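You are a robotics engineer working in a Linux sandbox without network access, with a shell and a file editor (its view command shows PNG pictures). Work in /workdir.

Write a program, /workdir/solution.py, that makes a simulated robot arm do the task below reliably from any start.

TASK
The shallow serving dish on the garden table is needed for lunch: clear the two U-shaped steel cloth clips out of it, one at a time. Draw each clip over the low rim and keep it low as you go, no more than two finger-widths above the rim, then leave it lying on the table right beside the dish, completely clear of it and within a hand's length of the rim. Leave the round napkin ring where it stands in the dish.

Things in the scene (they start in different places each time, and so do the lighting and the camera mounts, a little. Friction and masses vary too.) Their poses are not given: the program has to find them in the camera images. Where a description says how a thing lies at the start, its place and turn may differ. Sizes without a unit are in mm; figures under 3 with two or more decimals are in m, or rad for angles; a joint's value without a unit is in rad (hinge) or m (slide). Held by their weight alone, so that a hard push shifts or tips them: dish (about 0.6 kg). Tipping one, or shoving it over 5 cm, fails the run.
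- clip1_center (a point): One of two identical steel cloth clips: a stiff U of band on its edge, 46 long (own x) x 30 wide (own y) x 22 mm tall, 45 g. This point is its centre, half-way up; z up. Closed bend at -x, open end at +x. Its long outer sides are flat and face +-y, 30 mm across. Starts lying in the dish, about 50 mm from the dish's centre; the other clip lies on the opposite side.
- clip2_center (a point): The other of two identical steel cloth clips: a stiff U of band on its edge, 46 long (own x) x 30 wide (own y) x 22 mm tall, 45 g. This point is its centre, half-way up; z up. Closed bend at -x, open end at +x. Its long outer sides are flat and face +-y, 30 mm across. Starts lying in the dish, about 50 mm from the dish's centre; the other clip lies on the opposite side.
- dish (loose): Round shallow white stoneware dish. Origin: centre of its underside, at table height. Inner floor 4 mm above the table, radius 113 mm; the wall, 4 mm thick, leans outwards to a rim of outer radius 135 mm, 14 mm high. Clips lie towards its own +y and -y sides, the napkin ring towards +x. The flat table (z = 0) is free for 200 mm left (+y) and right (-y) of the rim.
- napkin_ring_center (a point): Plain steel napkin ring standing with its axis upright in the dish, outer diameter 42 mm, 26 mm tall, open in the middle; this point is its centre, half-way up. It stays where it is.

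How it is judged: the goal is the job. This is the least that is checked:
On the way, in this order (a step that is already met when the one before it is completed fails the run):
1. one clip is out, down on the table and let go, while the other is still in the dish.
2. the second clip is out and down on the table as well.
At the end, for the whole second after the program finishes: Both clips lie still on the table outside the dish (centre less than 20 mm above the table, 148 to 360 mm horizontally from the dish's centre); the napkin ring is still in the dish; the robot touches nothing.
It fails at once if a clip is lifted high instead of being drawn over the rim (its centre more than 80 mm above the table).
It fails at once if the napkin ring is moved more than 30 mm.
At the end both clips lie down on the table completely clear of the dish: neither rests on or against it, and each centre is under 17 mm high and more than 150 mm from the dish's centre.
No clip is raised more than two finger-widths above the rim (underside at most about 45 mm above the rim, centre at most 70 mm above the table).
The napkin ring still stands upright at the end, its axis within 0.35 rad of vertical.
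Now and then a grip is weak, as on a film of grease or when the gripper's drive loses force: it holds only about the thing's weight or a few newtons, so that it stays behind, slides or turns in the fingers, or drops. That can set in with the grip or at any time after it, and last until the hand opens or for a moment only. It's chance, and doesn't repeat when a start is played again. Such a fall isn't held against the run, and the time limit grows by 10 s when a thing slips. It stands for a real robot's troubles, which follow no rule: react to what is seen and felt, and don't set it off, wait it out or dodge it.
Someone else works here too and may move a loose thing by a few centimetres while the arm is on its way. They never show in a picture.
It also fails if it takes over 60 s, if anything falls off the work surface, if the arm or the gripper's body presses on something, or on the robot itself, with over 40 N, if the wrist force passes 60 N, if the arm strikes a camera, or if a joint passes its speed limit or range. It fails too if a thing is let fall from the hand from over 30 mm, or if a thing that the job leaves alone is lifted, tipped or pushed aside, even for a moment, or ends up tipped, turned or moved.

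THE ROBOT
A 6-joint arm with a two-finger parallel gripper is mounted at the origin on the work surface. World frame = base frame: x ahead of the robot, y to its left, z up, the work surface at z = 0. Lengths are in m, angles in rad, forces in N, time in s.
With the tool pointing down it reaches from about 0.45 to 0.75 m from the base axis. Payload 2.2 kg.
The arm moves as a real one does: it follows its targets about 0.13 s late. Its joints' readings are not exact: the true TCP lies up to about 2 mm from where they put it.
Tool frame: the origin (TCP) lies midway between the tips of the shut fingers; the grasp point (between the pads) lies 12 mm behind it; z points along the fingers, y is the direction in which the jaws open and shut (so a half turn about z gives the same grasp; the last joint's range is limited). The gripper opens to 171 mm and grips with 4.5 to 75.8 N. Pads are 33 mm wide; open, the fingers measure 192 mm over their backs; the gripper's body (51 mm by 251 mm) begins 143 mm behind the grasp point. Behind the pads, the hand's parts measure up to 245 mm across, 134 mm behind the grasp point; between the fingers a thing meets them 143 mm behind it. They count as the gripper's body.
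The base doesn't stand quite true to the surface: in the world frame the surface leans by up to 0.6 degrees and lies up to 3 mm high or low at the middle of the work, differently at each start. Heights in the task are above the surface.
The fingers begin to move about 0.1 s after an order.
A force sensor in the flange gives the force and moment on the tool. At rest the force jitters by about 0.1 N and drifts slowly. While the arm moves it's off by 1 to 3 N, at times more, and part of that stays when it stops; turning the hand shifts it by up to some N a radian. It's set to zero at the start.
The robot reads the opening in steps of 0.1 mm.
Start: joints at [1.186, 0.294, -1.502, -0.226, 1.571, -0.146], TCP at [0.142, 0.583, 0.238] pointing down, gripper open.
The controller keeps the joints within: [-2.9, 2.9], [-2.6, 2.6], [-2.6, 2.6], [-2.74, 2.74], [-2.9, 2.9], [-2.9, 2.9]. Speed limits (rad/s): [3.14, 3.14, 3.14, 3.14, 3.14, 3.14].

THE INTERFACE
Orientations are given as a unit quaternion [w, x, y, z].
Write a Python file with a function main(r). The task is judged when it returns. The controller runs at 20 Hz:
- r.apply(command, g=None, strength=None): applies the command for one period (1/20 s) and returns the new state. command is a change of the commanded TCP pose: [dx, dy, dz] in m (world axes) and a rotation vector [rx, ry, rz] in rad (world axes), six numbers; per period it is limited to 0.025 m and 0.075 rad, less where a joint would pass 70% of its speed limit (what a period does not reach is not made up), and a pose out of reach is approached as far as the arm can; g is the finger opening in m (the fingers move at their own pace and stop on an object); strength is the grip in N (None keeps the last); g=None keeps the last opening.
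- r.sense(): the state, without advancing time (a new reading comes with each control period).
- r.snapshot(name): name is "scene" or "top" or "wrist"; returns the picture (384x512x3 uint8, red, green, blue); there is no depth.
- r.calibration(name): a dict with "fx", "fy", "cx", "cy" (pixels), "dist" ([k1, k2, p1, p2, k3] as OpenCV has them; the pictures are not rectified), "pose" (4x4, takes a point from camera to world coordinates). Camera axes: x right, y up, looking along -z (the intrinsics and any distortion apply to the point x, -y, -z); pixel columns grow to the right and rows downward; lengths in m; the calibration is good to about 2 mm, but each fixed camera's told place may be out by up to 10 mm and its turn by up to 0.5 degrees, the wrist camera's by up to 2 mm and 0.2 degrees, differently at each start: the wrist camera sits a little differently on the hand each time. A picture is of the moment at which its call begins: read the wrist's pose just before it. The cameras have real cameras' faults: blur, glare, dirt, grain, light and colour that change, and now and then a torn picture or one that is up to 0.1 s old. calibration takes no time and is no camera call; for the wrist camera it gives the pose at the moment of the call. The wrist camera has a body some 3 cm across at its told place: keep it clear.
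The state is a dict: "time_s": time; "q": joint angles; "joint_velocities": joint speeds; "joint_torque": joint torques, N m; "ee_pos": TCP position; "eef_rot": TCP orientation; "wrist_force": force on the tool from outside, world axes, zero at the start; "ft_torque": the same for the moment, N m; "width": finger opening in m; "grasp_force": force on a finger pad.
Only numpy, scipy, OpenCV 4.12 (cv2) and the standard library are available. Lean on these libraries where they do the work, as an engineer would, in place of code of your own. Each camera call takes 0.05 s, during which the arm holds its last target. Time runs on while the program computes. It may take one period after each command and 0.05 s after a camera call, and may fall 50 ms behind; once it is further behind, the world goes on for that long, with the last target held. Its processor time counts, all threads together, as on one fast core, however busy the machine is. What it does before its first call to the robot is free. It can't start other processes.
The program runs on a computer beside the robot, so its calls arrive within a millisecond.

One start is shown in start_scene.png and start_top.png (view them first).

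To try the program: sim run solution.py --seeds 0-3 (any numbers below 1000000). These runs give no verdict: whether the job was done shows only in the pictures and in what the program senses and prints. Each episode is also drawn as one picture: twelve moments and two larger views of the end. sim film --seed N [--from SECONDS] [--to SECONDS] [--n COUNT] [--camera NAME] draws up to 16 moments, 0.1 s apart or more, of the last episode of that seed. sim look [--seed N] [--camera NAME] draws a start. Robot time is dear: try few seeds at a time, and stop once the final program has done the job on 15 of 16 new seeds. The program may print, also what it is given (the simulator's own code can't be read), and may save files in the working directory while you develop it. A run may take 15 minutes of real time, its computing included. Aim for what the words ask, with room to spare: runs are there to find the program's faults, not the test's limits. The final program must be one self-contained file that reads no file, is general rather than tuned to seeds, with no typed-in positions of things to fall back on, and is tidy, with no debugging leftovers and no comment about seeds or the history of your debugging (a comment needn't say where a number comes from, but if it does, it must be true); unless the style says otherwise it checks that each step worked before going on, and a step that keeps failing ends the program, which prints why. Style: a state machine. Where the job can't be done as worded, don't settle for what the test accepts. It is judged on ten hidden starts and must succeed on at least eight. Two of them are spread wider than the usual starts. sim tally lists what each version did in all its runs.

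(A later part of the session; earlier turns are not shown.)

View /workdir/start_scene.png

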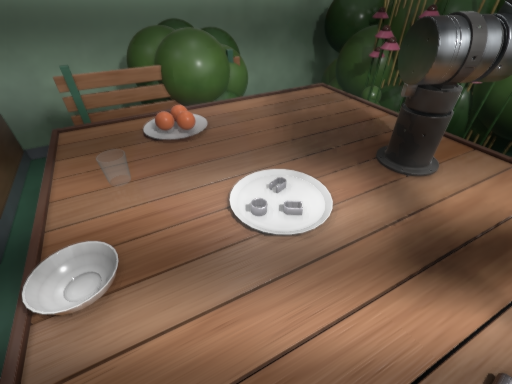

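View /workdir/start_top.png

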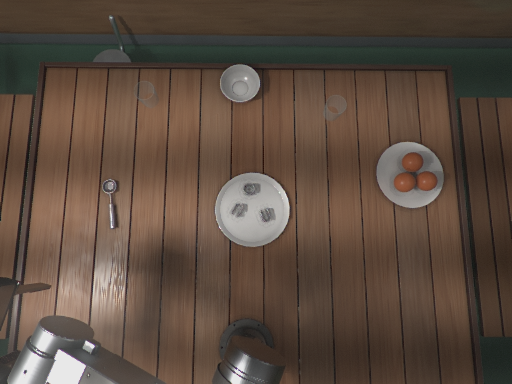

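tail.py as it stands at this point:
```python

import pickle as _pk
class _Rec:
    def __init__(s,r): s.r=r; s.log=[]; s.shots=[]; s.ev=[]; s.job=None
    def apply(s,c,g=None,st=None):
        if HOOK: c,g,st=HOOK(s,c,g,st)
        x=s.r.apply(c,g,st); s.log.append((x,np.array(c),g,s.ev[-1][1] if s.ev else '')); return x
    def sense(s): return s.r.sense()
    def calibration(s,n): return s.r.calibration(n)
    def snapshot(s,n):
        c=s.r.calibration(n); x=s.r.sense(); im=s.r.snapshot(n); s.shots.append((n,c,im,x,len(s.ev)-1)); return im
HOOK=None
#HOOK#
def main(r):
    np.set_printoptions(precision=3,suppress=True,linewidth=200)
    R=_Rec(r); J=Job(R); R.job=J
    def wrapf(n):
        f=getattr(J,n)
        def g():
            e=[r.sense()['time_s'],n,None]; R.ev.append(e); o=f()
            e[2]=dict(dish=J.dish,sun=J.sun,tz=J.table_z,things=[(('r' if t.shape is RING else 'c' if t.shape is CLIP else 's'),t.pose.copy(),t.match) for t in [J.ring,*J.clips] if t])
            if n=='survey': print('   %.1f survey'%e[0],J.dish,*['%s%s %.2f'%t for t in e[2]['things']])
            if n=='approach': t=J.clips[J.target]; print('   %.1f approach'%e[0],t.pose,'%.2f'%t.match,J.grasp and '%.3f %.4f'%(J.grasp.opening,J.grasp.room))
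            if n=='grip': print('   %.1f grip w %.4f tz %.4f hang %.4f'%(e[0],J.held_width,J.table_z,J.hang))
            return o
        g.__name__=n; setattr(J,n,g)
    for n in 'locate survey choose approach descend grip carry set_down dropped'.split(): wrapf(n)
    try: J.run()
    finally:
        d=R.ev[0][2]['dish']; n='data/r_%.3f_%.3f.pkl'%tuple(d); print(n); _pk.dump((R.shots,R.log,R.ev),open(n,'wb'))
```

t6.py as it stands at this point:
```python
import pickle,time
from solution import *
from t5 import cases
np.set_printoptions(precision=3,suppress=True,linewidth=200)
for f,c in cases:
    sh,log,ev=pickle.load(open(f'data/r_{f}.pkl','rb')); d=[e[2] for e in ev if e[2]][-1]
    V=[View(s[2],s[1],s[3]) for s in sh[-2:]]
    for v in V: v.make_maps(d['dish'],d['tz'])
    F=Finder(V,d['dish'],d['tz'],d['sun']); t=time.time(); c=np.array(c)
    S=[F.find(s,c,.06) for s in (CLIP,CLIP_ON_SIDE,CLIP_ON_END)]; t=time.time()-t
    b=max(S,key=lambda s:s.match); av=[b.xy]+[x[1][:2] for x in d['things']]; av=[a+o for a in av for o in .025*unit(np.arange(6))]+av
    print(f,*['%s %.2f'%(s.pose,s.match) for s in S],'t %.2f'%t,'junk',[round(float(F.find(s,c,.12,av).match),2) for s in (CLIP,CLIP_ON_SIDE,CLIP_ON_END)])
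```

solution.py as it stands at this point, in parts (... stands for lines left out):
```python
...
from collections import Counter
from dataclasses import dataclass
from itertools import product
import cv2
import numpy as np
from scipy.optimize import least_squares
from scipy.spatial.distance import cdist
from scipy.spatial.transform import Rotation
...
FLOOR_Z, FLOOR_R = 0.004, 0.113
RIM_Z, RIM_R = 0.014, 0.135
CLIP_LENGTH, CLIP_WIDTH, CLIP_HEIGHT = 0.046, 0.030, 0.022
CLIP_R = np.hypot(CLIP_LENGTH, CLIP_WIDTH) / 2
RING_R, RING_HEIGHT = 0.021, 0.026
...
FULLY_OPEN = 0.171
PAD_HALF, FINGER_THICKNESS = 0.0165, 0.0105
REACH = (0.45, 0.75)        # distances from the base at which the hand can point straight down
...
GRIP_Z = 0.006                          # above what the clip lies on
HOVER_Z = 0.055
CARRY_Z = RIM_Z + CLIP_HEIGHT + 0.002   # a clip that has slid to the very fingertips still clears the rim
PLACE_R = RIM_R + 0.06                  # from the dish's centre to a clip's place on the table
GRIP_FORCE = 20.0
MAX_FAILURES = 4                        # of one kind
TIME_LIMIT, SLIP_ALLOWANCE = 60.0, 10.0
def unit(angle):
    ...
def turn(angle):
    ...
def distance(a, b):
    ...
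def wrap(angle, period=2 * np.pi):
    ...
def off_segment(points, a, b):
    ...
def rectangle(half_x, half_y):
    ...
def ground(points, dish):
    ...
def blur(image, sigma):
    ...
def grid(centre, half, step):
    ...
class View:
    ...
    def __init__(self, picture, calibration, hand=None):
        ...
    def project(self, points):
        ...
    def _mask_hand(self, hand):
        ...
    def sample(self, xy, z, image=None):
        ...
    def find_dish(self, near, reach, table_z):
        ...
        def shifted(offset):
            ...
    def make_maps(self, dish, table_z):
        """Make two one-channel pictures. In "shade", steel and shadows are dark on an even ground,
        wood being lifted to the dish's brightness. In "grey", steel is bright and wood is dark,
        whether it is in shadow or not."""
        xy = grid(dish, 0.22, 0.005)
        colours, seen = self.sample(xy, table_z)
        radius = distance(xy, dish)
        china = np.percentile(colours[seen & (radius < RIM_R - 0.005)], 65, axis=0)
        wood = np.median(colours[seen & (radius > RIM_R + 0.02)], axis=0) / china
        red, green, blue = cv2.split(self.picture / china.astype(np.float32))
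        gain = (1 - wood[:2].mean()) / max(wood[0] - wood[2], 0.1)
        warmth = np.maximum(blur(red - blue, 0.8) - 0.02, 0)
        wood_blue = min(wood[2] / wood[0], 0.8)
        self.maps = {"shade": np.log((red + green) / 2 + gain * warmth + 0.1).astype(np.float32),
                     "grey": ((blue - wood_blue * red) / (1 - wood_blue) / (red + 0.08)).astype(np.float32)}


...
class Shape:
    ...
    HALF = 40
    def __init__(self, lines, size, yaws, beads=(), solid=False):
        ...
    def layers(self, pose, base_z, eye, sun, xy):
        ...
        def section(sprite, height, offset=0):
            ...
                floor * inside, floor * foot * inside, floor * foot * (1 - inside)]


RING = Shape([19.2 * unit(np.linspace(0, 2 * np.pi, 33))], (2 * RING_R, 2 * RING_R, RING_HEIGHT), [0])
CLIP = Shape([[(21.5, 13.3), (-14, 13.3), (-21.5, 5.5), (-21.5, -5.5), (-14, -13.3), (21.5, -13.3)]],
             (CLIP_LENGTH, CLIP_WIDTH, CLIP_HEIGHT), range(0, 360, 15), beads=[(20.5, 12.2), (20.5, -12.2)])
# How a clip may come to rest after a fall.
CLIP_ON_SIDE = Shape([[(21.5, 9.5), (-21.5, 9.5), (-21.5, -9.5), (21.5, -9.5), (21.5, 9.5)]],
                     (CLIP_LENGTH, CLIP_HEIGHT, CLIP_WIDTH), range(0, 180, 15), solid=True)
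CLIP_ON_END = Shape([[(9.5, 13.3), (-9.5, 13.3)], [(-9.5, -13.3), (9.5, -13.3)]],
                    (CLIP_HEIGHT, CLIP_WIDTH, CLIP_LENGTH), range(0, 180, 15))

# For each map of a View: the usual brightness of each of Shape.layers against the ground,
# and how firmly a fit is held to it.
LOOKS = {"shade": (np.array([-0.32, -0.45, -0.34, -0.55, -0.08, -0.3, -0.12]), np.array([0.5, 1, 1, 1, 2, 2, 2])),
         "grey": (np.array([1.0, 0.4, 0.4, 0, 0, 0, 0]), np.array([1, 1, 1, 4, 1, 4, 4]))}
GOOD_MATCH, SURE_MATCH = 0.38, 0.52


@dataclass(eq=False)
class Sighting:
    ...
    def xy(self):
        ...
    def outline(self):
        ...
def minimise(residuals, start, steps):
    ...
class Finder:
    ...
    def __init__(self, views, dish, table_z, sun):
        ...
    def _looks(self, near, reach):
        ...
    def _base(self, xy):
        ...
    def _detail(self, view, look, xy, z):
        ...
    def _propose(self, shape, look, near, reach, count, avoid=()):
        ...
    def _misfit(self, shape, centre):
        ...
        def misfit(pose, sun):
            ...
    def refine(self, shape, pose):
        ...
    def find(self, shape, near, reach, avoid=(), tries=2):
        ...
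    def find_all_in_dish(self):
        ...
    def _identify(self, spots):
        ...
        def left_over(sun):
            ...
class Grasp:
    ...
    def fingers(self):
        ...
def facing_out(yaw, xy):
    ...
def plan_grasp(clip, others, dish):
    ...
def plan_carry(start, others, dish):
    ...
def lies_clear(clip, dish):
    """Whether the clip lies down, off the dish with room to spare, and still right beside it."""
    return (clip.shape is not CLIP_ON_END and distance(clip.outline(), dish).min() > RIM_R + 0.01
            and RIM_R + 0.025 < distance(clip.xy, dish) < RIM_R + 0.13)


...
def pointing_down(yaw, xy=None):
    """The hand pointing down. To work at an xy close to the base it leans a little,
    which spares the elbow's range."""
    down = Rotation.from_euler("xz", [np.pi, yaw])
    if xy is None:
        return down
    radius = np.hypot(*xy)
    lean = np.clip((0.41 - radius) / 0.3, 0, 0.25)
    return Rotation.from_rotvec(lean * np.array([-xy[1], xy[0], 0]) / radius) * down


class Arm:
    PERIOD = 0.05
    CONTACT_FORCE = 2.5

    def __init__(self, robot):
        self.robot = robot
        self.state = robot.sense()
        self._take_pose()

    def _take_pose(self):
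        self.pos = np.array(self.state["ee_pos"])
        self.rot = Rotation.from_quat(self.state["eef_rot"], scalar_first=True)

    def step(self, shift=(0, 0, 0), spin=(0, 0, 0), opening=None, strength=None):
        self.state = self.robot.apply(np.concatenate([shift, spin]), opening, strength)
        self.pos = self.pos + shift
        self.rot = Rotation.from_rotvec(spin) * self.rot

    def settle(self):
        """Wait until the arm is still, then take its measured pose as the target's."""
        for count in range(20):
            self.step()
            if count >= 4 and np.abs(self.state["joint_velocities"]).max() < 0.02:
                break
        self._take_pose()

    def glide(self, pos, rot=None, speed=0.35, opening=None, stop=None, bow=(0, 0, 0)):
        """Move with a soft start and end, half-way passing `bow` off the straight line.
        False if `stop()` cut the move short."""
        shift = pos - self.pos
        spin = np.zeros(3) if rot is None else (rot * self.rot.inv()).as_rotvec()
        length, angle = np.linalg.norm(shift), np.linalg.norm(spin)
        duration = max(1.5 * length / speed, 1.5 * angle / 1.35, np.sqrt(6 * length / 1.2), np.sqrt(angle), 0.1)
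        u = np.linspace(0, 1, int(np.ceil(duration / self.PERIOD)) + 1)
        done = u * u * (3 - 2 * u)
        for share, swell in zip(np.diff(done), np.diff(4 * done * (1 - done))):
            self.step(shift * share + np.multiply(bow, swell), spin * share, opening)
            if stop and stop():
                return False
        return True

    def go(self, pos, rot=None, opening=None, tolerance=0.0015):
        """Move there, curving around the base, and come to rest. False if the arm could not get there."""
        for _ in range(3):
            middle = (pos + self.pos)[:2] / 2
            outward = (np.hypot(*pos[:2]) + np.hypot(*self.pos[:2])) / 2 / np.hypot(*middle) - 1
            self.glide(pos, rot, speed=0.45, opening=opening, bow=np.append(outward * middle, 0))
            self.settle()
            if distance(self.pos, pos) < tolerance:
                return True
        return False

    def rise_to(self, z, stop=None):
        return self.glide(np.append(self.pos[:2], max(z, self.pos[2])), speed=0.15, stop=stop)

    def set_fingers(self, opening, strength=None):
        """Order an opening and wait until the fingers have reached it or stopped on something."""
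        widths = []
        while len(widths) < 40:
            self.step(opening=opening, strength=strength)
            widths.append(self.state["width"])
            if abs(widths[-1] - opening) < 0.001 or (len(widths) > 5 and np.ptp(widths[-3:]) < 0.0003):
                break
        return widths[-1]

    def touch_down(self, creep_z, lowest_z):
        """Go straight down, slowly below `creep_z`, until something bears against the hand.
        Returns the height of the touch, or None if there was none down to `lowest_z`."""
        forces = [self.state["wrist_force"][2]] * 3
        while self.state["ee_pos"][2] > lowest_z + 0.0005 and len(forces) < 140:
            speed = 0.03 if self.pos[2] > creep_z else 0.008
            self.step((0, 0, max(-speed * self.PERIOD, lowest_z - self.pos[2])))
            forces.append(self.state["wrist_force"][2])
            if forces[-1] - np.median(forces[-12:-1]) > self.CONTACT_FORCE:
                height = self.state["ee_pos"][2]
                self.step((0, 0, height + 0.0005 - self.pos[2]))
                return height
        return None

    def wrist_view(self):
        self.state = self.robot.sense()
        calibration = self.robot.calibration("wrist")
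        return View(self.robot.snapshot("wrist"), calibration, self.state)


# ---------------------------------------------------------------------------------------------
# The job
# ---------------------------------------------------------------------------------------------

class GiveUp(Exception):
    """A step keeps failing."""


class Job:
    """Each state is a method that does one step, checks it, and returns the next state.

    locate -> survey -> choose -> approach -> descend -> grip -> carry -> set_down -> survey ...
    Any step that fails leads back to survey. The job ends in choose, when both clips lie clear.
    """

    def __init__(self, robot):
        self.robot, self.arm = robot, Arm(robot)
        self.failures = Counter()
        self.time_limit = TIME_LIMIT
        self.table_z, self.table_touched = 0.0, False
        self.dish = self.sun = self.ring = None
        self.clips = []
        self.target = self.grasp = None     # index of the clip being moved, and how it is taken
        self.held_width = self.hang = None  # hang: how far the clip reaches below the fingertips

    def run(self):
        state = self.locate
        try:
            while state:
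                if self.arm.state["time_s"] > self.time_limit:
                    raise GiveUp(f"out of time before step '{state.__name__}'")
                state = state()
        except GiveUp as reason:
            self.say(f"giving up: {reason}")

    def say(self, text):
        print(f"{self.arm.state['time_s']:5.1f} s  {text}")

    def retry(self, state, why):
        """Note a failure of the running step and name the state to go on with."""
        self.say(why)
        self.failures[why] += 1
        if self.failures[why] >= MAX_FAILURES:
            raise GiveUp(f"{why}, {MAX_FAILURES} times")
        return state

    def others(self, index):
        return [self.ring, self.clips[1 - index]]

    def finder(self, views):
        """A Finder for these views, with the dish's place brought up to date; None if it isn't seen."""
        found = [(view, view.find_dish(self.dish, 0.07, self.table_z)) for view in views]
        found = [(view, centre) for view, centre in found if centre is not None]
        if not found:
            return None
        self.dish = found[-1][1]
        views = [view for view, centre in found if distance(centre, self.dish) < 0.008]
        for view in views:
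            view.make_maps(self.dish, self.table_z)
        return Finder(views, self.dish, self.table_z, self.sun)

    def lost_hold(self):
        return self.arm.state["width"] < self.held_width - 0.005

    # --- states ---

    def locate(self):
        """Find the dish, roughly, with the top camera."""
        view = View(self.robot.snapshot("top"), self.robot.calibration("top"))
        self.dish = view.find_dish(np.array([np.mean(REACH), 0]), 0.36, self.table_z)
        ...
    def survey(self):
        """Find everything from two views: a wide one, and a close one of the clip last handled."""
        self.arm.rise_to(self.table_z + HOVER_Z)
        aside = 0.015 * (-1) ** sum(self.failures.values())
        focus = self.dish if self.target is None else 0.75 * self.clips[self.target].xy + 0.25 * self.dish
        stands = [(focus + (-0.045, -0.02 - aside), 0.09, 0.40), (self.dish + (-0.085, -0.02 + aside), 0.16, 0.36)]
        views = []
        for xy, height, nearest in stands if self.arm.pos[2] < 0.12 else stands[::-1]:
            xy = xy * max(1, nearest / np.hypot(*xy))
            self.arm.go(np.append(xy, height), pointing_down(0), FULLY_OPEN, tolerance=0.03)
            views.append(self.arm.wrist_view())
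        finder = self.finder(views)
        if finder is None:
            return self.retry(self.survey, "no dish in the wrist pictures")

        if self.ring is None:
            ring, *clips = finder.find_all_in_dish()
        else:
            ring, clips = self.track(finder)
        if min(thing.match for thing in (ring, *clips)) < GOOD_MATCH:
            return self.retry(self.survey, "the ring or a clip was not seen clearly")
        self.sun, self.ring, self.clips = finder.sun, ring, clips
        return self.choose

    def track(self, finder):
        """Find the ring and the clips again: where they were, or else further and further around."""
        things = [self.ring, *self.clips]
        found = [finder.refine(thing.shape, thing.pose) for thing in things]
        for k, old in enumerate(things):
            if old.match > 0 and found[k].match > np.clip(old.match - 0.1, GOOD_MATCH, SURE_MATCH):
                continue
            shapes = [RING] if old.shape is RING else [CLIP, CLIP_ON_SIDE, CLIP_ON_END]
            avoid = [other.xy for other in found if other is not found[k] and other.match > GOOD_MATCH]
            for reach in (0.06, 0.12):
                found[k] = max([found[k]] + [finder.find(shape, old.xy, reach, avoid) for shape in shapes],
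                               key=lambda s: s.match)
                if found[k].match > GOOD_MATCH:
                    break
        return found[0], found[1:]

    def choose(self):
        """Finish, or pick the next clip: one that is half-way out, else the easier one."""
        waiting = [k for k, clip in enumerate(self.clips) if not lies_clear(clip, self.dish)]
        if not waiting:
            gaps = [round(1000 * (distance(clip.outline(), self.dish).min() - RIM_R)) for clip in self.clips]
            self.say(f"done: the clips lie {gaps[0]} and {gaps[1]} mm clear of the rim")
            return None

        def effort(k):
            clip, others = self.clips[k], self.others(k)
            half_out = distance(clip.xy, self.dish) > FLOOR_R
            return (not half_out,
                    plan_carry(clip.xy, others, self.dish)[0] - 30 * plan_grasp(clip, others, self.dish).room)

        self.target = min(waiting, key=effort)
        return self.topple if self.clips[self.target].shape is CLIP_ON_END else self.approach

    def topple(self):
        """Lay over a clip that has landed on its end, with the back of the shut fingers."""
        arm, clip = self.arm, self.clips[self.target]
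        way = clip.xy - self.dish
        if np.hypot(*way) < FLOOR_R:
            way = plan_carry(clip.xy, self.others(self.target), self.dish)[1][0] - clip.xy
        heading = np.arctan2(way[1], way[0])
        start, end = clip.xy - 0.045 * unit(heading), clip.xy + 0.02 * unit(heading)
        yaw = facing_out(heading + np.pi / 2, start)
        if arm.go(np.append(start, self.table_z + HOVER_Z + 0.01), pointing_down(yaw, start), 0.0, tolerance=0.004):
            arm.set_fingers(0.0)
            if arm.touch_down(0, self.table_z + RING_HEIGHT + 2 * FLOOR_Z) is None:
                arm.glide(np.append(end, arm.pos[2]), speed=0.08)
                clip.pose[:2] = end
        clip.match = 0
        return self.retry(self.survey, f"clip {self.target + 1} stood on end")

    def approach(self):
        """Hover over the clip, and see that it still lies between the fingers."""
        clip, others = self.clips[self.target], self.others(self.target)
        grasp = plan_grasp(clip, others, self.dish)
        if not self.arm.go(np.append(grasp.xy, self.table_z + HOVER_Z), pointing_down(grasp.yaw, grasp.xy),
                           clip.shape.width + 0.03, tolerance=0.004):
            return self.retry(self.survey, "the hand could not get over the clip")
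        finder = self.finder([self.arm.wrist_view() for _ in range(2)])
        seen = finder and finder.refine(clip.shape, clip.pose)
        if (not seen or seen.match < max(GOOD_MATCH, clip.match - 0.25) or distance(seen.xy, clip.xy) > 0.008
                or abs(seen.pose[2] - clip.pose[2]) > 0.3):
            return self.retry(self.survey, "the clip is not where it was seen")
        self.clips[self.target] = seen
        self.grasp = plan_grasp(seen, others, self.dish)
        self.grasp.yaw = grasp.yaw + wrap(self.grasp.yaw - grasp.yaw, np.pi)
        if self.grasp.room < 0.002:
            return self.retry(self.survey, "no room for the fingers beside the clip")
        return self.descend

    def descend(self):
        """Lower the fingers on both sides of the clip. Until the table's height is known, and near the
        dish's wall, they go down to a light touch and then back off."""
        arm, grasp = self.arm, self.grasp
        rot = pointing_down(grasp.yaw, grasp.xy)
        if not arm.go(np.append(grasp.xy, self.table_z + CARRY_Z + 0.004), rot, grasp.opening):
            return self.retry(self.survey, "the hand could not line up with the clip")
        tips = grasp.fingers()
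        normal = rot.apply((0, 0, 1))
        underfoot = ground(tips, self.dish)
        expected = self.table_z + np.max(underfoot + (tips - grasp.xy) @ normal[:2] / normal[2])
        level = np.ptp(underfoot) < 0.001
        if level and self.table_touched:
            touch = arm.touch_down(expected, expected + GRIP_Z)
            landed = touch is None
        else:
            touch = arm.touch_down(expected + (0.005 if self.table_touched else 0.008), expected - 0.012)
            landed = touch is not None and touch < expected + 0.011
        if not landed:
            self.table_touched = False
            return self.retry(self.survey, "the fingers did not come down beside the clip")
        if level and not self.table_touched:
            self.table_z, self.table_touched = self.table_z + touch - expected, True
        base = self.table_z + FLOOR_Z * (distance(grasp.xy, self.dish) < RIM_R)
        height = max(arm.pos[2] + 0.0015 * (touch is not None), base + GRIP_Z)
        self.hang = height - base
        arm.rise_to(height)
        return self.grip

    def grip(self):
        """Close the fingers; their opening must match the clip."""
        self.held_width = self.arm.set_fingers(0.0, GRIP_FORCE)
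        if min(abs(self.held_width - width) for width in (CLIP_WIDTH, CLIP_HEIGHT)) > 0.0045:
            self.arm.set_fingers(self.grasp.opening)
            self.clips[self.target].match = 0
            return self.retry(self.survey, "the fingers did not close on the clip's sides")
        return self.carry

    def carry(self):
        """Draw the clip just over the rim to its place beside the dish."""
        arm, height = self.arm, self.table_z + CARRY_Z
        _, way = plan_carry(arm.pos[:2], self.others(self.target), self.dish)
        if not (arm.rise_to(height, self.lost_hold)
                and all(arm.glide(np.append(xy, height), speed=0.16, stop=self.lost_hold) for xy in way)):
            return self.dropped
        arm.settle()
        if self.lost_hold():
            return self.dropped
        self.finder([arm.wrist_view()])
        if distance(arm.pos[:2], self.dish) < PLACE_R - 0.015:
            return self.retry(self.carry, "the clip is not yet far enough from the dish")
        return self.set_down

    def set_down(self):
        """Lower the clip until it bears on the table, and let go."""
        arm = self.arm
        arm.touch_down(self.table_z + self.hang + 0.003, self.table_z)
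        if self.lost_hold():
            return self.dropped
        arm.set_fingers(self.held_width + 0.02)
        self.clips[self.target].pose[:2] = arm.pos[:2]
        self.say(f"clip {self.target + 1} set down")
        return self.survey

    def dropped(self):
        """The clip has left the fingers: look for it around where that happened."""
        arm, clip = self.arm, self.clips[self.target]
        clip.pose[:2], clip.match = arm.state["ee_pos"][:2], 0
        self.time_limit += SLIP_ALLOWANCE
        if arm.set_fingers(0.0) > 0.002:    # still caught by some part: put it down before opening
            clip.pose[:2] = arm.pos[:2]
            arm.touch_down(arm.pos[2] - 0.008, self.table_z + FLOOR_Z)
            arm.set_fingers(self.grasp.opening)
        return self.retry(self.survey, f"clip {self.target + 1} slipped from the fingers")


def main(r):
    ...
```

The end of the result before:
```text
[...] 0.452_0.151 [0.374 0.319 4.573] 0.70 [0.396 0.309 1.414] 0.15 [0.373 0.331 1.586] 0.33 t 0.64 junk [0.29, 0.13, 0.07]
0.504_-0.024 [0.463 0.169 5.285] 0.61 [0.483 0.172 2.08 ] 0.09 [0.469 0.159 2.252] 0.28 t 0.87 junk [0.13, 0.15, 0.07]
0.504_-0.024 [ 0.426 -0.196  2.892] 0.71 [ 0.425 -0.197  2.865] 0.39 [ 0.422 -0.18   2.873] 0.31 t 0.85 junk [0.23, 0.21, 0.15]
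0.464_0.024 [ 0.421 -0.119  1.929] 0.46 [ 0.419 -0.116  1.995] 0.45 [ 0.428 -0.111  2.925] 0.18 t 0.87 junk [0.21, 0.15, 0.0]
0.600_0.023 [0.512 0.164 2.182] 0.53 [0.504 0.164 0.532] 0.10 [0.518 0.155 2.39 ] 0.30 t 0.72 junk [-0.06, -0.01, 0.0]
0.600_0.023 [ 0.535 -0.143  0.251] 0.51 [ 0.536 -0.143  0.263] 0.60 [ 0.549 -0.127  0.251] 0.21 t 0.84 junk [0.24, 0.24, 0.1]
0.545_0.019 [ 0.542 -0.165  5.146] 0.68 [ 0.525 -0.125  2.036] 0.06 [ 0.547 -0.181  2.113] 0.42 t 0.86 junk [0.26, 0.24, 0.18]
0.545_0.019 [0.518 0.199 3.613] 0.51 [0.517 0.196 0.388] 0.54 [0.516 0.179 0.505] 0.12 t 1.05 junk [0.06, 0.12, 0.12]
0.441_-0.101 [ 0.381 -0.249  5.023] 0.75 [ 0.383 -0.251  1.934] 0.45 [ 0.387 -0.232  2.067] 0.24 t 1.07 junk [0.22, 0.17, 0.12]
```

```bash
cd /workdir; mkdir -p old; cp data/r_* old/; sed -i 's#data/r_{f}#old/r_{f}#' t5.py t6.py; sed -i "s/'c' if t.shape is CLIP else 's'/'c' if t.shape is CLIP else 'e' if t.shape is CLIP_ON_END else 's'/; s/set_down dropped'/set_down dropped topple'/" tail.py
cat > ends.py <<'E'
import cv2,numpy as np,sys,glob,os
I=[]
for s in sys.argv[1:]:
    f=max(glob.glob(f'pics/film_*_{s}.png'),key=os.path.getmtime); im=cv2.imread(f)[675:,:600].copy(); cv2.putText(im,s,(10,430),0,1,(0,255,255),2); I.append(im)
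n=2 if len(I)<=4 else 3 if len(I)<=6 else 4
while len(I)%n: I.append(I[0]*0)
cv2.imwrite('m2.png',np.vstack([np.hstack(I[i:i+n]) for i in range(0,len(I),n)]))
E
(cat solution.py; sed "/#HOOK#/r hook.py" tail.py) > dev.py; sim run dev.py --seeds 8-11; python3 ends.py 8 9 10 11
```

View /workdir/m2.png

```text
seed 8: ran (51.3 s, 2.9 s of it while the program computed)
  peaks (forces smoothed over 0.04 s; joint_speed as a share of its limit): {'wrist_N': 9.89, 'joint_speed': 0.43}
  printed:
       0.1 survey [0.459 0.031] r[ 0.532  0.044 -0.16 ] 0.74 c[ 0.449 -0.033  1.809] 0.66 c[0.428 0.074 0.741] 0.78
       4.5 approach [ 0.452 -0.032  1.816] 0.77 0.054 0.0120
       9.2 grip w 0.0300 tz 0.0006 hang 0.0060
    DROP 0.10798424000861859
     11.3 s  clip 1 slipped from the fingers
       11.3 survey [0.46  0.031] r[ 0.532  0.044 -0.079] 0.69 c[ 0.42  -0.12   1.839] 0.48 c[0.428 0.074 0.751] 0.80
       15.0 approach [ 0.421 -0.118  1.838] 0.58 0.054 0.0120
     19.8 s  the fingers did not close on the clip's sides
       19.1 grip w 0.0348 tz 0.0006 hang 0.0154
       19.8 survey [0.46  0.031] r[ 0.532  0.044 -0.139] 0.68 c[ 0.417 -0.119  1.778] 0.48 c[0.428 0.074 0.754] 0.78
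     25.7 s  the clip is not where it was seen
       23.9 approach [ 0.417 -0.119  1.778] 0.48 0.054 0.0120
       25.8 survey [0.46  0.031] r[ 0.532  0.044 -0.145] 0.72 c[ 0.416 -0.119  1.775] 0.48 c[0.428 0.074 0.754] 0.79
     30.7 s  the clip is not where it was seen
       28.9 approach [ 0.416 -0.119  1.775] 0.48 0.054 0.0120
       30.8 survey [0.46  0.031] r[ 0.532  0.044 -0.126] 0.68 c[ 0.416 -0.119  1.787] 0.49 c[0.428 0.074 0.749] 0.79
     35.8 s  the clip is not where it was seen
       34.0 approach [ 0.416 -0.119  1.787] 0.49 0.054 0.0120
       35.9 survey [0.46  0.031] r[ 0.532  0.044 -0.135] 0.71 c[ 0.416 -0.12   1.775] 0.48 c[0.428 0.074 0.749] 0.79
       39.0 approach [ 0.418 -0.117  1.752] 0.57 0.054 0.0120
     44.0 s  the fingers did not close on the clip's sides
       43.2 grip w 0.0349 tz 0.0006 hang 0.0155
       44.0 survey [0.46  0.031] r[ 0.532  0.045 -0.14 ] 0.66 c[ 0.414 -0.117  1.686] 0.44 c[0.428 0.074 0.759] 0.79
     50.0 s  the clip is not where it was seen
     50.0 s  giving up: the clip is not where it was seen, 4 times
    data/r_0.464_0.024.pkl
seed 9: ran (34.73 s, 1.83 s of it while the program computed)
  peaks (forces smoothed over 0.04 s; joint_speed as a share of its limit): {'wrist_N': 9.01, 'joint_speed': 0.55}
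  printed:
       0.1 survey [0.587 0.019] r[0.631 0.064 0.003] 0.74 c[ 0.571 -0.018  0.238] 0.64 c[0.557 0.05  2.15 ] 0.72
       4.5 approach [0.558 0.05  2.148] 0.64 0.054 0.0120
       9.1 grip w 0.0300 tz -0.0003 hang 0.0060
    DROP 0.1117556041366082
     11.3 s  clip 2 slipped from the fingers
       11.3 survey [0.587 0.02 ] r[ 0.632  0.064 -0.08 ] 0.66 c[ 0.572 -0.018  0.24 ] 0.60 c[0.513 0.162 2.128] 0.63
       14.9 approach [0.514 0.162 2.109] 0.60 0.054 0.0120
       18.4 grip w 0.0307 tz -0.0003 hang 0.0060
     21.9 s  clip 2 set down
       21.9 survey [0.587 0.02 ] r[ 0.632  0.065 -0.14 ] 0.64 c[ 0.572 -0.018  0.24 ] 0.60 c[0.511 0.195 2.157] 0.78
       25.3 approach [ 0.571 -0.019  0.24 ] 0.69 0.054 0.0120
       28.3 grip w 0.0300 tz -0.0003 hang 0.0060
    DROP 0.1179222001345341
     30.6 s  clip 1 slipped from the fingers
       30.6 survey [0.588 0.02 ] r[ 0.63   0.064 -0.003] 0.72 s[ 0.537 -0.143  0.303] 0.59 c[0.512 0.193 2.166] 0.79
     32.9 s  done: the clips lie 14 and 29 mm clear of the rim
    data/r_0.600_0.023.pkl
seed 10: ran (25.5 s, 1.85 s of it while the program computed)
  peaks (forces smoothed over 0.04 s; joint_speed as a share of its limit): {'wrist_N': 8.92, 'joint_speed': 0.42}
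  printed:
       0.1 survey [0.541 0.022] r[0.61  0.02  0.097] 0.76 c[ 0.539 -0.032  4.997] 0.73 c[0.537 0.061 6.086] 0.79
       4.6 approach [ 0.542 -0.031  5.002] 0.74 0.054 0.0120
       9.0 grip w 0.0300 tz 0.0022 hang 0.0060
    DROP 0.1071699883297136
     12.1 s  clip 1 set down
       12.1 survey [0.541 0.022] r[0.61  0.021 0.075] 0.63 c[ 0.539 -0.16   5.052] 0.71 c[0.537 0.06  6.106] 0.72
       15.8 approach [0.539 0.06  6.101] 0.59 0.054 0.0120
       18.9 grip w 0.0300 tz 0.0022 hang 0.0060
    DROP 0.10751745255045171
     21.1 s  clip 2 slipped from the fingers
       21.1 survey [0.541 0.022] r[0.611 0.021 0.107] 0.59 c[ 0.54  -0.159  5.06 ] 0.76 s[0.518 0.198 0.397] 0.58
     23.6 s  done: the clips lie 19 and 27 mm clear of the rim
    data/r_0.545_0.019.pkl
seed 11: ran (47.48 s, 1.72 s of it while the program computed)
  peaks (forces smoothed over 0.04 s; joint_speed as a share of its limit): {'wrist_N': 12.33, 'joint_speed': 0.42}
  printed:
       0.1 survey [ 0.448 -0.1  ] r[ 0.523 -0.097 -0.054] 0.70 c[ 0.42  -0.142  4.609] 0.67 c[ 0.42 -0.05  1.11] 0.79
       4.4 approach [ 0.422 -0.141  4.586] 0.65 0.054 0.0120
       9.8 grip w 0.0299 tz -0.0023 hang 0.0060
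    DROP 0.11250812686446568
     12.1 s  clip 1 slipped from the fingers
       12.1 survey [ 0.448 -0.1  ] r[ 0.523 -0.097 -0.002] 0.68 c[ 0.38  -0.249  4.919] 0.74 c[ 0.419 -0.051  1.138] 0.81
       16.2 approach [ 0.382 -0.246  4.888] 0.79 0.054 0.0120
       20.4 grip w 0.0298 tz -0.0023 hang 0.0159
     23.5 s  clip 1 set down
       23.5 survey [ 0.448 -0.1  ] r[ 0.524 -0.097  0.005] 0.72 c[ 0.369 -0.28   4.908] 0.66 c[ 0.419 -0.051  1.137] 0.81
       27.0 approach [ 0.423 -0.053  1.148] 0.75 0.054 0.0120
       30.5 grip w 0.0300 tz -0.0023 hang 0.0060
    DROP 0.11827974233554768
     32.7 s  clip 2 slipped from the fingers
       32.7 survey [ 0.448 -0.1  ] r[ 0.525 -0.097 -0.006] 0.59 c[ 0.369 -0.28   4.918] 0.70 c[0.433 0.065 0.835] 0.70
       36.3 approach [0.436 0.064 0.879] 0.76 0.054 0.0120
       40.0 grip w 0.0298 tz -0.0023 hang 0.0154
     43.2 s  clip 2 set down
       43.2 survey [ 0.448 -0.1  ] r[ 0.525 -0.097  0.053] 0.59 c[ 0.369 -0.281  4.918] 0.72 c[0.449 0.095 0.866] 0.74
     46.1 s  done: the clips lie 35 and 33 mm clear of the rim
    data/r_0.441_-0.101.pkl
seed 8 drawn, picture: /workdir/pics/film_17_8.png
seed 9 drawn, picture: /workdir/pics/film_17_9.png
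seed 10 drawn, picture: /workdir/pics/film_17_10.png
seed 11 drawn, picture: /workdir/pics/film_17_11.png
4 run
```

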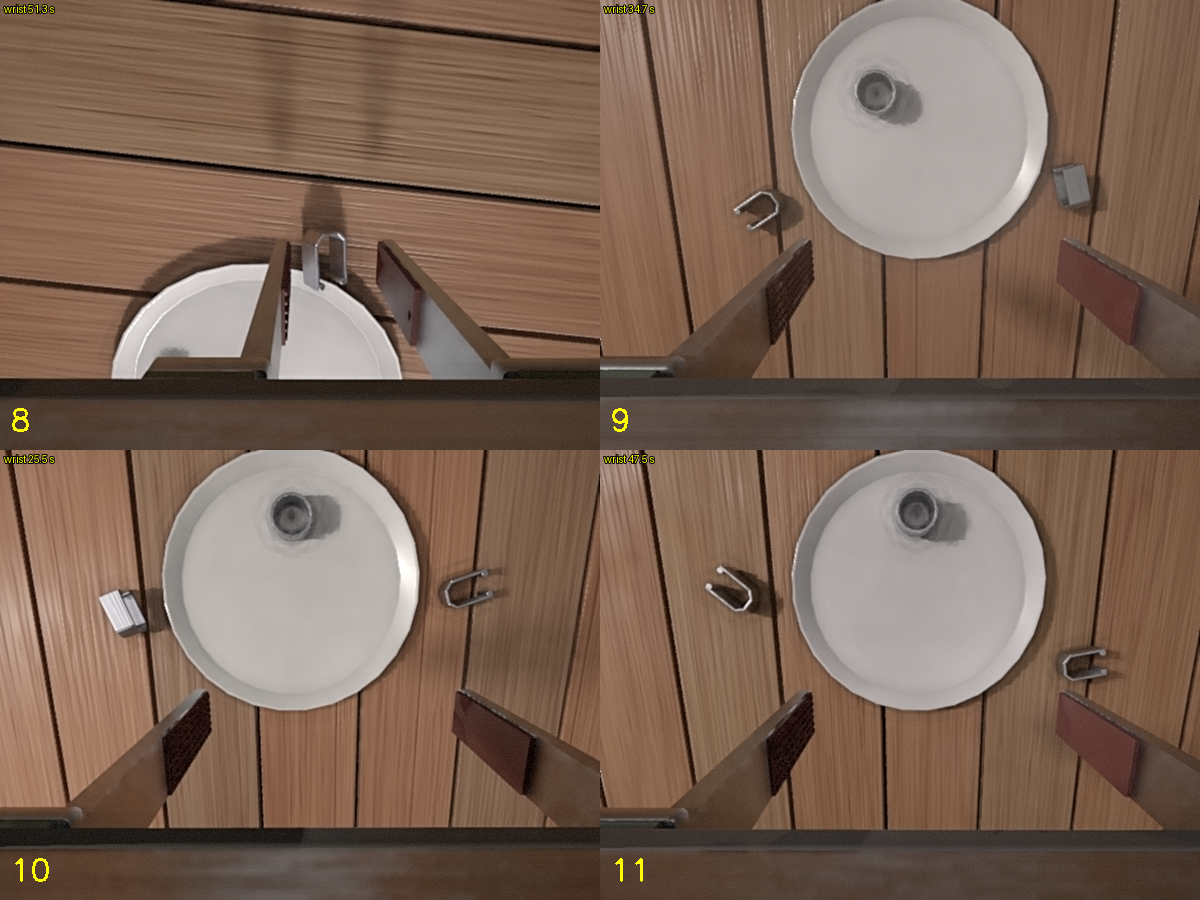

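```bash
cd /workdir; cat > t7.py <<'E'
import pickle,sys
from solution import *
np.set_printoptions(precision=3,suppress=True,linewidth=200)
sh,log,ev=pickle.load(open(sys.argv[1],'rb'))
for s in sh[1:]:
    e=ev[s[4]-1][2]; v=View(s[2],s[1],s[3]); print(ev[s[4]][:2],v.find_dish(e['dish'],.07,e['tz']))
E
python3 t7.py data/r_0.464_0.024.pkl | grep -v survey
python3 - <<'E'
s=open('solution.py').read()
def rep(a,b):
    global s
    assert s.count(a)==1,a
    s=s.replace(a,b)
def between(a,b,new):
    global s
    i=s.index(a); j=s.index(b,i); s=s[:i]+new+s[j:]
between('    def finder(self, views):','    # --- states','''    def find_dish(self, views):
        """Bring the dish's place up to date. Returns the views that show it there."""
        found = [(view, view.find_dish(self.dish, 0.07, self.table_z)) for view in views]
        found = [(view, centre) for view, centre in found if centre is not None]
        if found:
            self.dish = found[-1][1]
        return [view for view, centre in found if distance(centre, self.dish) < 0.008]

    def finder(self, views):
        for view in views:
            view.make_maps(self.dish, self.table_z)
        return Finder(views, self.dish, self.table_z, self.sun)

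    def lost_hold(self):
        return self.arm.state["width"] < CLIP_HEIGHT - 0.005

''')
rep('''        finder = self.finder(views)
        if finder is None:
            return self.retry(self.survey, "no dish in the wrist pictures")

''','''        views = self.find_dish(views)
        if not views:
            return self.retry(self.survey, "no dish in the wrist pictures")

        finder = self.finder(views)
''')
rep('''        finder = self.finder([self.arm.wrist_view() for _ in range(2)])
        seen = finder and finder.refine(clip.shape, clip.pose)
        if (not seen or seen.match < max(GOOD_MATCH, clip.match - 0.25) or distance(seen.xy, clip.xy) > 0.008
                or abs(seen.pose[2] - clip.pose[2]) > 0.3):
''','''        views = [self.arm.wrist_view() for _ in range(2)]
        self.find_dish(views)
        seen = max((self.finder([view]).refine(clip.shape, clip.pose) for view in views), key=lambda s: s.match)
        if (seen.match < np.clip(clip.match - 0.2, GOOD_MATCH - 0.05, SURE_MATCH - 0.05)
                or distance(seen.xy, clip.xy) > 0.008 or abs(seen.pose[2] - clip.pose[2]) > 0.3):
''')
rep("self.finder([arm.wrist_view()])","self.find_dish([arm.wrist_view()])")
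rep('''        china = np.percentile(colours[seen & (radius < RIM_R - 0.005)], 65, axis=0)
''','''        on_dish = seen & (radius < RIM_R - 0.005)
        china = np.percentile(colours[on_dish], 65, axis=0) if on_dish.any() else np.full(3, 200.0)
''')
between('        """Close the fingers; their','            self.arm.set_fingers(self.grasp.opening)','''        """Close the fingers. Their opening must match the clip; one that leans on the dish's wall
        may be held from corner to corner."""
        clip = self.clips[self.target]
        leaning = distance(clip.xy, self.dish) > FLOOR_R - CLIP_R
        widest = np.hypot(CLIP_WIDTH, CLIP_HEIGHT) if leaning else CLIP_WIDTH
        self.held_width = self.arm.set_fingers(0.0, GRIP_FORCE)
        if self.lost_hold() or self.held_width > widest + 0.003:
''')
rep("            self.clips[self.target].match = 0\n","            clip.match = 0\n")
rep("arm.set_fingers(self.held_width + 0.02)",'arm.set_fingers(arm.state["width"] + 0.02)')
rep('''        self.held_width = self.arm.set_fingers(0.0, GRIP_FORCE)
        if self.lost_hold() or self.held_width > widest + 0.003:''','''        if self.arm.set_fingers(0.0, GRIP_FORCE) > widest + 0.003 or self.lost_hold():''')
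rep("self.held_width = self.hang = None  # hang: how","self.hang = None                    # how")
open('solution.py','w').write(s)
E
sed -i "s/J.held_width/J.arm.state['width']/" tail.py
cat > hook2.py <<'E'
_sd=Job.set_down
def set_down(J):
    o=_sd(J); a=J.arm
    if not hasattr(J,'did'):
        J.did=1; R0=a.rot; xy=a.pos[:2].copy(); sg=1 if J.dish[0]>.5 else -1
        P=lambda t:R0*Rotation.from_euler('y',t*sg)
        a.rise_to(J.table_z+.03); a.go(np.append(xy,J.table_z+.03),P(.785)); a.go(np.append(xy,J.table_z+.0145)); a.set_fingers(0)
        a.rise_to(.04); a.go(np.append(xy,.04),P(-.785)); print('touch',a.touch_down(.04,.015)); a.set_fingers(.06); a.rise_to(.08); a.go(np.append(xy,.08),R0)
        J.clips[J.target].match=0; J.time_limit+=20
    return o
Job.set_down=set_down
E
(cat solution.py; sed "/#HOOK#/r hook2.py" tail.py) > dev.py; sim run dev.py --seeds 10,11;  python3 ends.py 10 11
```

View /workdir/m2.png

```text
[4.5083, 'approach'] [0.462 0.03 ]
[4.5083, 'approach'] [0.462 0.03 ]
[15.0417, 'approach'] [0.461 0.029]
[15.0417, 'approach'] [0.461 0.029]
[23.875, 'approach'] None
[23.875, 'approach'] None
[28.85, 'approach'] None
[28.85, 'approach'] None
[33.9833, 'approach'] None
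[33.9833, 'approach'] None
[38.975, 'approach'] [0.462 0.03 ]
[38.975, 'approach'] [0.461 0.03 ]
[48.0, 'approach'] None
[48.0, 'approach'] None
seed 10: ran (37.18 s, 3.33 s of it while the program computed)
  peaks (forces smoothed over 0.04 s; joint_speed as a share of its limit): {'wrist_N': 8.18, 'joint_speed': 0.66}
  printed:
       0.1 survey [0.541 0.022] r[0.61  0.02  0.097] 0.76 c[ 0.539 -0.032  4.997] 0.73 c[0.537 0.061 6.086] 0.79
       4.0 approach [ 0.542 -0.031  5.002] 0.75 0.054 0.0120
       8.5 grip w 0.0300 tz 0.0022 hang 0.0060
     12.9 s  clip 1 set down
    touch 0.029483650694565808
     26.9 s  the ring or a clip was not seen clearly
       23.8 survey [0.541 0.022] r[0.61  0.02  0.097] 0.76 c[ 0.545 -0.173  5.002] 0.00 c[0.537 0.061 6.086] 0.79
     29.4 s  the ring or a clip was not seen clearly
       27.4 survey [0.54  0.021] r[0.61  0.02  0.097] 0.76 c[ 0.545 -0.173  5.002] 0.00 c[0.537 0.061 6.086] 0.79
     32.3 s  the ring or a clip was not seen clearly
       30.3 survey [0.541 0.022] r[0.61  0.02  0.097] 0.76 c[ 0.545 -0.173  5.002] 0.00 c[0.537 0.061 6.086] 0.79
     34.9 s  the ring or a clip was not seen clearly
     34.9 s  giving up: the ring or a clip was not seen clearly, 4 times
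    data/r_0.545_0.019.pkl
seed 11: ran (57.63 s, 1.93 s of it while the program computed)
  peaks (forces smoothed over 0.04 s; joint_speed as a share of its limit): {'wrist_N': 11.11, 'joint_speed': 0.67}
  printed:
       0.1 survey [ 0.448 -0.1  ] r[ 0.523 -0.097 -0.054] 0.70 c[ 0.42  -0.142  4.609] 0.67 c[ 0.42 -0.05  1.11] 0.79
       4.7 approach [ 0.422 -0.141  4.583] 0.65 0.054 0.0120
       10.1 grip w 0.0299 tz -0.0023 hang 0.0060
     14.5 s  clip 1 set down
    touch 0.019153849906433085
       25.5 survey [ 0.448 -0.1  ] r[ 0.524 -0.097  0.024] 0.70 e[ 0.367 -0.283  1.543] 0.52 c[ 0.419 -0.051  1.123] 0.78
     33.5 s  clip 1 stood on end
       33.5 survey [ 0.448 -0.1  ] r[ 0.524 -0.097  0.044] 0.73 e[ 0.348 -0.32   1.243] 0.68 c[ 0.419 -0.051  1.133] 0.80
     40.1 s  clip 1 stood on end
       40.1 survey [ 0.448 -0.1  ] r[ 0.524 -0.097  0.093] 0.70 e[ 0.331 -0.358  1.07 ] 0.50 c[ 0.42  -0.051  1.106] 0.81
     47.1 s  clip 1 stood on end
     49.7 s  the ring or a clip was not seen clearly
       47.1 survey [ 0.448 -0.1  ] r[ 0.524 -0.097  0.093] 0.70 e[ 0.323 -0.376  1.07 ] 0.00 c[ 0.42  -0.051  1.106] 0.81
       49.9 survey [ 0.446 -0.101] r[ 0.524 -0.097  0.101] 0.70 e[ 0.312 -0.395  1.211] 0.56 c[ 0.42  -0.051  1.104] 0.80
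     56.3 s  clip 1 stood on end
     56.3 s  giving up: clip 1 stood on end, 4 times
    data/r_0.441_-0.101.pkl
seed 10 drawn, picture: /workdir/pics/film_19_10.png
seed 11 drawn, picture: /workdir/pics/film_19_11.png
2 run
```

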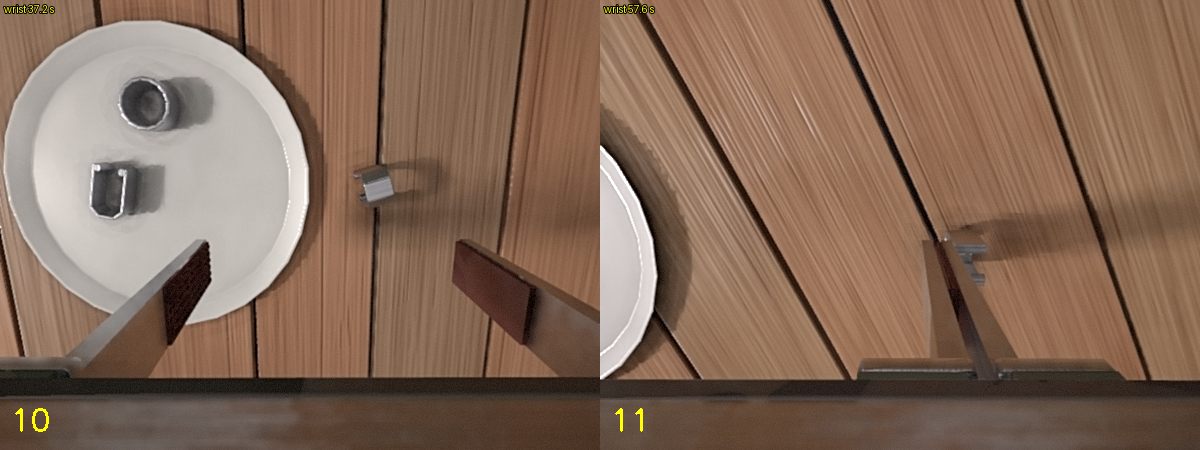

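```bash
cd /workdir; python3 - <<'E'
s=open('solution.py').read()
def rep(a,b):
    global s
    assert s.count(a)==1,a
    s=s.replace(a,b)
def between(a,b,new):
    global s
    i=s.index(a); j=s.index(b,i); s=s[:i]+new+s[j:]
between('CLIP_ON_SIDE = Shape','\n# For each map','''CLIP_ON_SIDE = Shape([[(21.5, 9.5), (-21.5, 9.5), (-21.5, -9.5), (21.5, -9.5), (21.5, 9.5)]],
                     (CLIP_LENGTH, CLIP_HEIGHT, CLIP_WIDTH), range(0, 180, 15), solid=True)
CLIP_ON_BEND, CLIP_ON_TIPS = STANDING = [
    Shape([[(9.5, 13.3), (-9.5, 13.3)], [(-9.5, -13.3), (9.5, -13.3)]],
          (CLIP_HEIGHT, CLIP_WIDTH, CLIP_LENGTH), range(0, 180, 15), solid=solid) for solid in (False, True)]
''')
rep("CLIP_ON_BEND, CLIP_ON_TIPS = STANDING = [\n    Shape([[(9.5, 13.3), (-9.5, 13.3)], [(-9.5, -13.3), (9.5, -13.3)]],\n          (CLIP_HEIGHT, CLIP_WIDTH, CLIP_LENGTH), range(0, 180, 15), solid=solid) for solid in (False, True)]",
"CLIP_ON_END = [Shape([[(9.5, 13.3), (-9.5, 13.3)], [(-9.5, -13.3), (9.5, -13.3)]],\n                     (CLIP_HEIGHT, CLIP_WIDTH, CLIP_LENGTH), range(0, 180, 15), solid=bend_up)\n               for bend_up in (False, True)]")
rep("[CLIP, CLIP_ON_SIDE, CLIP_ON_END]","[CLIP, CLIP_ON_SIDE, *CLIP_ON_END]")
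rep("clip.shape is not CLIP_ON_END","clip.shape not in CLIP_ON_END")
between("        return self.topple if","    def approach","        return self.approach\n\n")
rep("height = max(arm.pos[2] + 0.0015 * (touch is not None), base + GRIP_Z)","""standing = self.clips[self.target].shape in CLIP_ON_END
        height = max(arm.pos[2] + 0.0015 * (touch is not None), base + (0.016 if standing else GRIP_Z))""")
between("    def set_down(self):","    def dropped",'''    def set_down(self):
        """Lower the clip until it bears on the table, and let go. One that was standing on end is
        first leaned over, away from the base, until it is past its balance."""
        arm, clip = self.arm, self.clips[self.target]
        creep_z = self.table_z + self.hang + 0.003
        if clip.shape in CLIP_ON_END:
            pitches = [arm.rot * Rotation.from_euler("y", angle) for angle in (-0.7, 0.7)]
            arm.go(arm.pos, min(pitches, key=lambda rot: rot.apply((0, 0, 1))[:2] @ arm.pos[:2]))
            creep_z += 0.005
            clip.match = 0
        arm.touch_down(creep_z, self.table_z)
        if self.lost_hold():
            return self.dropped
        arm.set_fingers(arm.state["width"] + 0.02)
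        clip.pose[:2] = arm.pos[:2]
        self.say(f"clip {self.target + 1} set down")
        return self.survey

''')
open('solution.py','w').write(s)
E
sed -i "s/t.shape is CLIP_ON_END/t.shape in CLIP_ON_END/; s/ dropped topple/ dropped/" tail.py
cat > t8.py <<'E'
import pickle,time
from solution import *
np.set_printoptions(precision=3,suppress=True,linewidth=200)
for f,c in (('0.545_0.019',(.545,-.173)),):
  sh,log,ev=pickle.load(open(f'data/r_{f}.pkl','rb')); d=[e[2] for e in ev if e[2]][-1]
  for k in (-8,-6,-4):
    V=[View(s[2],s[1],s[3]) for s in sh[k:k+2]]
    for v in V: v.make_maps(d['dish'],d['tz'])
    F=Finder(V,d['dish'],d['tz'],d['sun']); c=np.array(c)
    print(f,*['%s %.2f'%(s.pose,s.match) for s in [F.find(s,c,.06) for s in (CLIP,CLIP_ON_SIDE,*CLIP_ON_END)]])
E
python3 t8.py
(cat solution.py; sed "/#HOOK#/r hook2.py" tail.py) > dev.py; sim run dev.py --seeds 10,11; (cat solution.py; sed "/#HOOK#/r hook.py" tail.py) > dev.py; sim run dev.py --seeds 8;  python3 ends.py 8 10 11
```

View /workdir/m2.png

```text
0.545_0.019 [ 0.525 -0.185  1.905] 0.12 [ 0.554 -0.169  0.047] 0.18 [ 0.527 -0.176  2.118] 0.12 [ 0.546 -0.164  2.028] 0.33
0.545_0.019 [ 0.525 -0.186  1.913] 0.12 [ 0.541 -0.159  1.809] 0.22 [ 0.549 -0.187  0.254] 0.22 [ 0.544 -0.163  0.278] 0.33
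0.545_0.019 [ 0.525 -0.185  1.888] 0.11 [ 0.555 -0.169  0.055] 0.19 [ 0.548 -0.188  0.201] 0.25 [ 0.547 -0.163  2.1  ] 0.30
seed 10: ran (38.15 s, 4.75 s of it while the program computed)
  peaks (forces smoothed over 0.04 s; joint_speed as a share of its limit): {'wrist_N': 6.13, 'joint_speed': 0.66}
  printed:
       0.1 survey [0.541 0.022] r[0.61  0.02  0.097] 0.76 c[ 0.539 -0.032  4.997] 0.73 c[0.537 0.061 6.086] 0.79
       4.3 approach [ 0.542 -0.031  5.004] 0.75 0.054 0.0120
       8.6 grip w 0.0299 tz 0.0022 hang 0.0060
     13.1 s  clip 1 set down
    touch 0.029550393664792896
     26.7 s  the ring or a clip was not seen clearly
       23.6 survey [0.541 0.022] r[0.61  0.02  0.097] 0.76 c[ 0.544 -0.173  5.004] 0.00 c[0.537 0.061 6.086] 0.79
     29.3 s  the ring or a clip was not seen clearly
       27.4 survey [0.54  0.021] r[0.61  0.02  0.097] 0.76 c[ 0.544 -0.173  5.004] 0.00 c[0.537 0.061 6.086] 0.79
     32.7 s  the ring or a clip was not seen clearly
       30.6 survey [0.541 0.022] r[0.61  0.02  0.097] 0.76 c[ 0.544 -0.173  5.004] 0.00 c[0.537 0.061 6.086] 0.79
     35.3 s  the ring or a clip was not seen clearly
     35.3 s  giving up: the ring or a clip was not seen clearly, 4 times
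    data/r_0.545_0.019.pkl
seed 11: ran (54.05 s, 1.25 s of it while the program computed)
  peaks (forces smoothed over 0.04 s; joint_speed as a share of its limit): {'wrist_N': 9.35, 'joint_speed': 0.67}
  printed:
       0.1 survey [ 0.448 -0.1  ] r[ 0.523 -0.097 -0.054] 0.70 c[ 0.42  -0.142  4.609] 0.67 c[ 0.42 -0.05  1.11] 0.79
       4.4 approach [ 0.422 -0.141  4.586] 0.65 0.054 0.0120
       9.9 grip w 0.0299 tz -0.0023 hang 0.0060
     14.2 s  clip 1 set down
    touch 0.02136878490273214
       25.0 survey [ 0.448 -0.1  ] r[ 0.524 -0.097  0.03 ] 0.70 e[ 0.368 -0.279  1.517] 0.54 c[ 0.419 -0.051  1.125] 0.78
       28.9 approach [ 0.37  -0.275  1.434] 0.62 0.054 0.0120
       33.2 grip w 0.0299 tz -0.0023 hang 0.0160
     37.1 s  clip 1 set down
       37.1 survey [ 0.448 -0.1  ] r[ 0.524 -0.097  0.03 ] 0.70 c[ 0.364 -0.301  4.593] 0.74 c[ 0.419 -0.051  1.125] 0.78
       41.5 approach [ 0.423 -0.053  1.138] 0.76 0.054 0.0120
       45.0 grip w 0.0299 tz -0.0023 hang 0.0060
     49.5 s  clip 2 set down
       49.5 survey [ 0.448 -0.1  ] r[ 0.525 -0.097  0.077] 0.58 c[ 0.364 -0.301  4.589] 0.74 c[0.449 0.095 1.134] 0.69
     52.7 s  done: the clips lie 57 and 33 mm clear of the rim
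    data/r_0.441_-0.101.pkl
seed 10 drawn, picture: /workdir/pics/film_21_10.png
seed 11 drawn, picture: /workdir/pics/film_21_11.png
2 run
seed 8: ran (45.14 s, 1.89 s of it while the program computed)
  peaks (forces smoothed over 0.04 s; joint_speed as a share of its limit): {'wrist_N': 10.85, 'joint_speed': 0.41}
  printed:
       0.1 survey [0.459 0.031] r[ 0.532  0.044 -0.13 ] 0.75 c[ 0.449 -0.033  1.812] 0.66 c[0.428 0.074 0.743] 0.78
       4.3 approach [ 0.452 -0.032  1.818] 0.78 0.054 0.0120
       8.9 grip w 0.0300 tz 0.0006 hang 0.0060
    DROP 0.10798424000861859
     11.0 s  clip 1 slipped from the fingers
       11.0 survey [0.46  0.031] r[ 0.532  0.044 -0.137] 0.70 c[ 0.421 -0.118  1.837] 0.50 c[0.428 0.074 0.761] 0.81
       14.7 approach [ 0.422 -0.116  1.813] 0.61 0.054 0.0120
       18.8 grip w 0.0348 tz 0.0006 hang 0.0155
     22.0 s  clip 1 set down
       22.0 survey [0.46  0.031] r[ 0.532  0.044 -0.159] 0.70 c[ 0.425 -0.163  1.832] 0.75 c[0.428 0.074 0.76 ] 0.80
       25.4 approach [0.428 0.072 0.735] 0.59 0.054 0.0120
       28.5 grip w 0.0299 tz 0.0006 hang 0.0060
    DROP 0.12383982482237084
     30.8 s  clip 2 slipped from the fingers
       30.8 survey [0.46  0.031] r[ 0.533  0.045 -0.116] 0.65 c[ 0.426 -0.161  1.841] 0.75 c[0.416 0.192 0.88 ] 0.72
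       34.1 approach [0.418 0.191 0.906] 0.76 0.054 0.0120
       37.7 grip w 0.0298 tz 0.0006 hang 0.0156
     40.8 s  clip 2 set down
       40.8 survey [0.46  0.031] r[ 0.533  0.044 -0.143] 0.64 c[ 0.426 -0.16   1.838] 0.78 c[0.418 0.223 0.905] 0.71
     43.7 s  done: the clips lie 32 and 36 mm clear of the rim
    data/r_0.464_0.024.pkl
seed 8 drawn, picture: /workdir/pics/film_22_8.png
1 run
```

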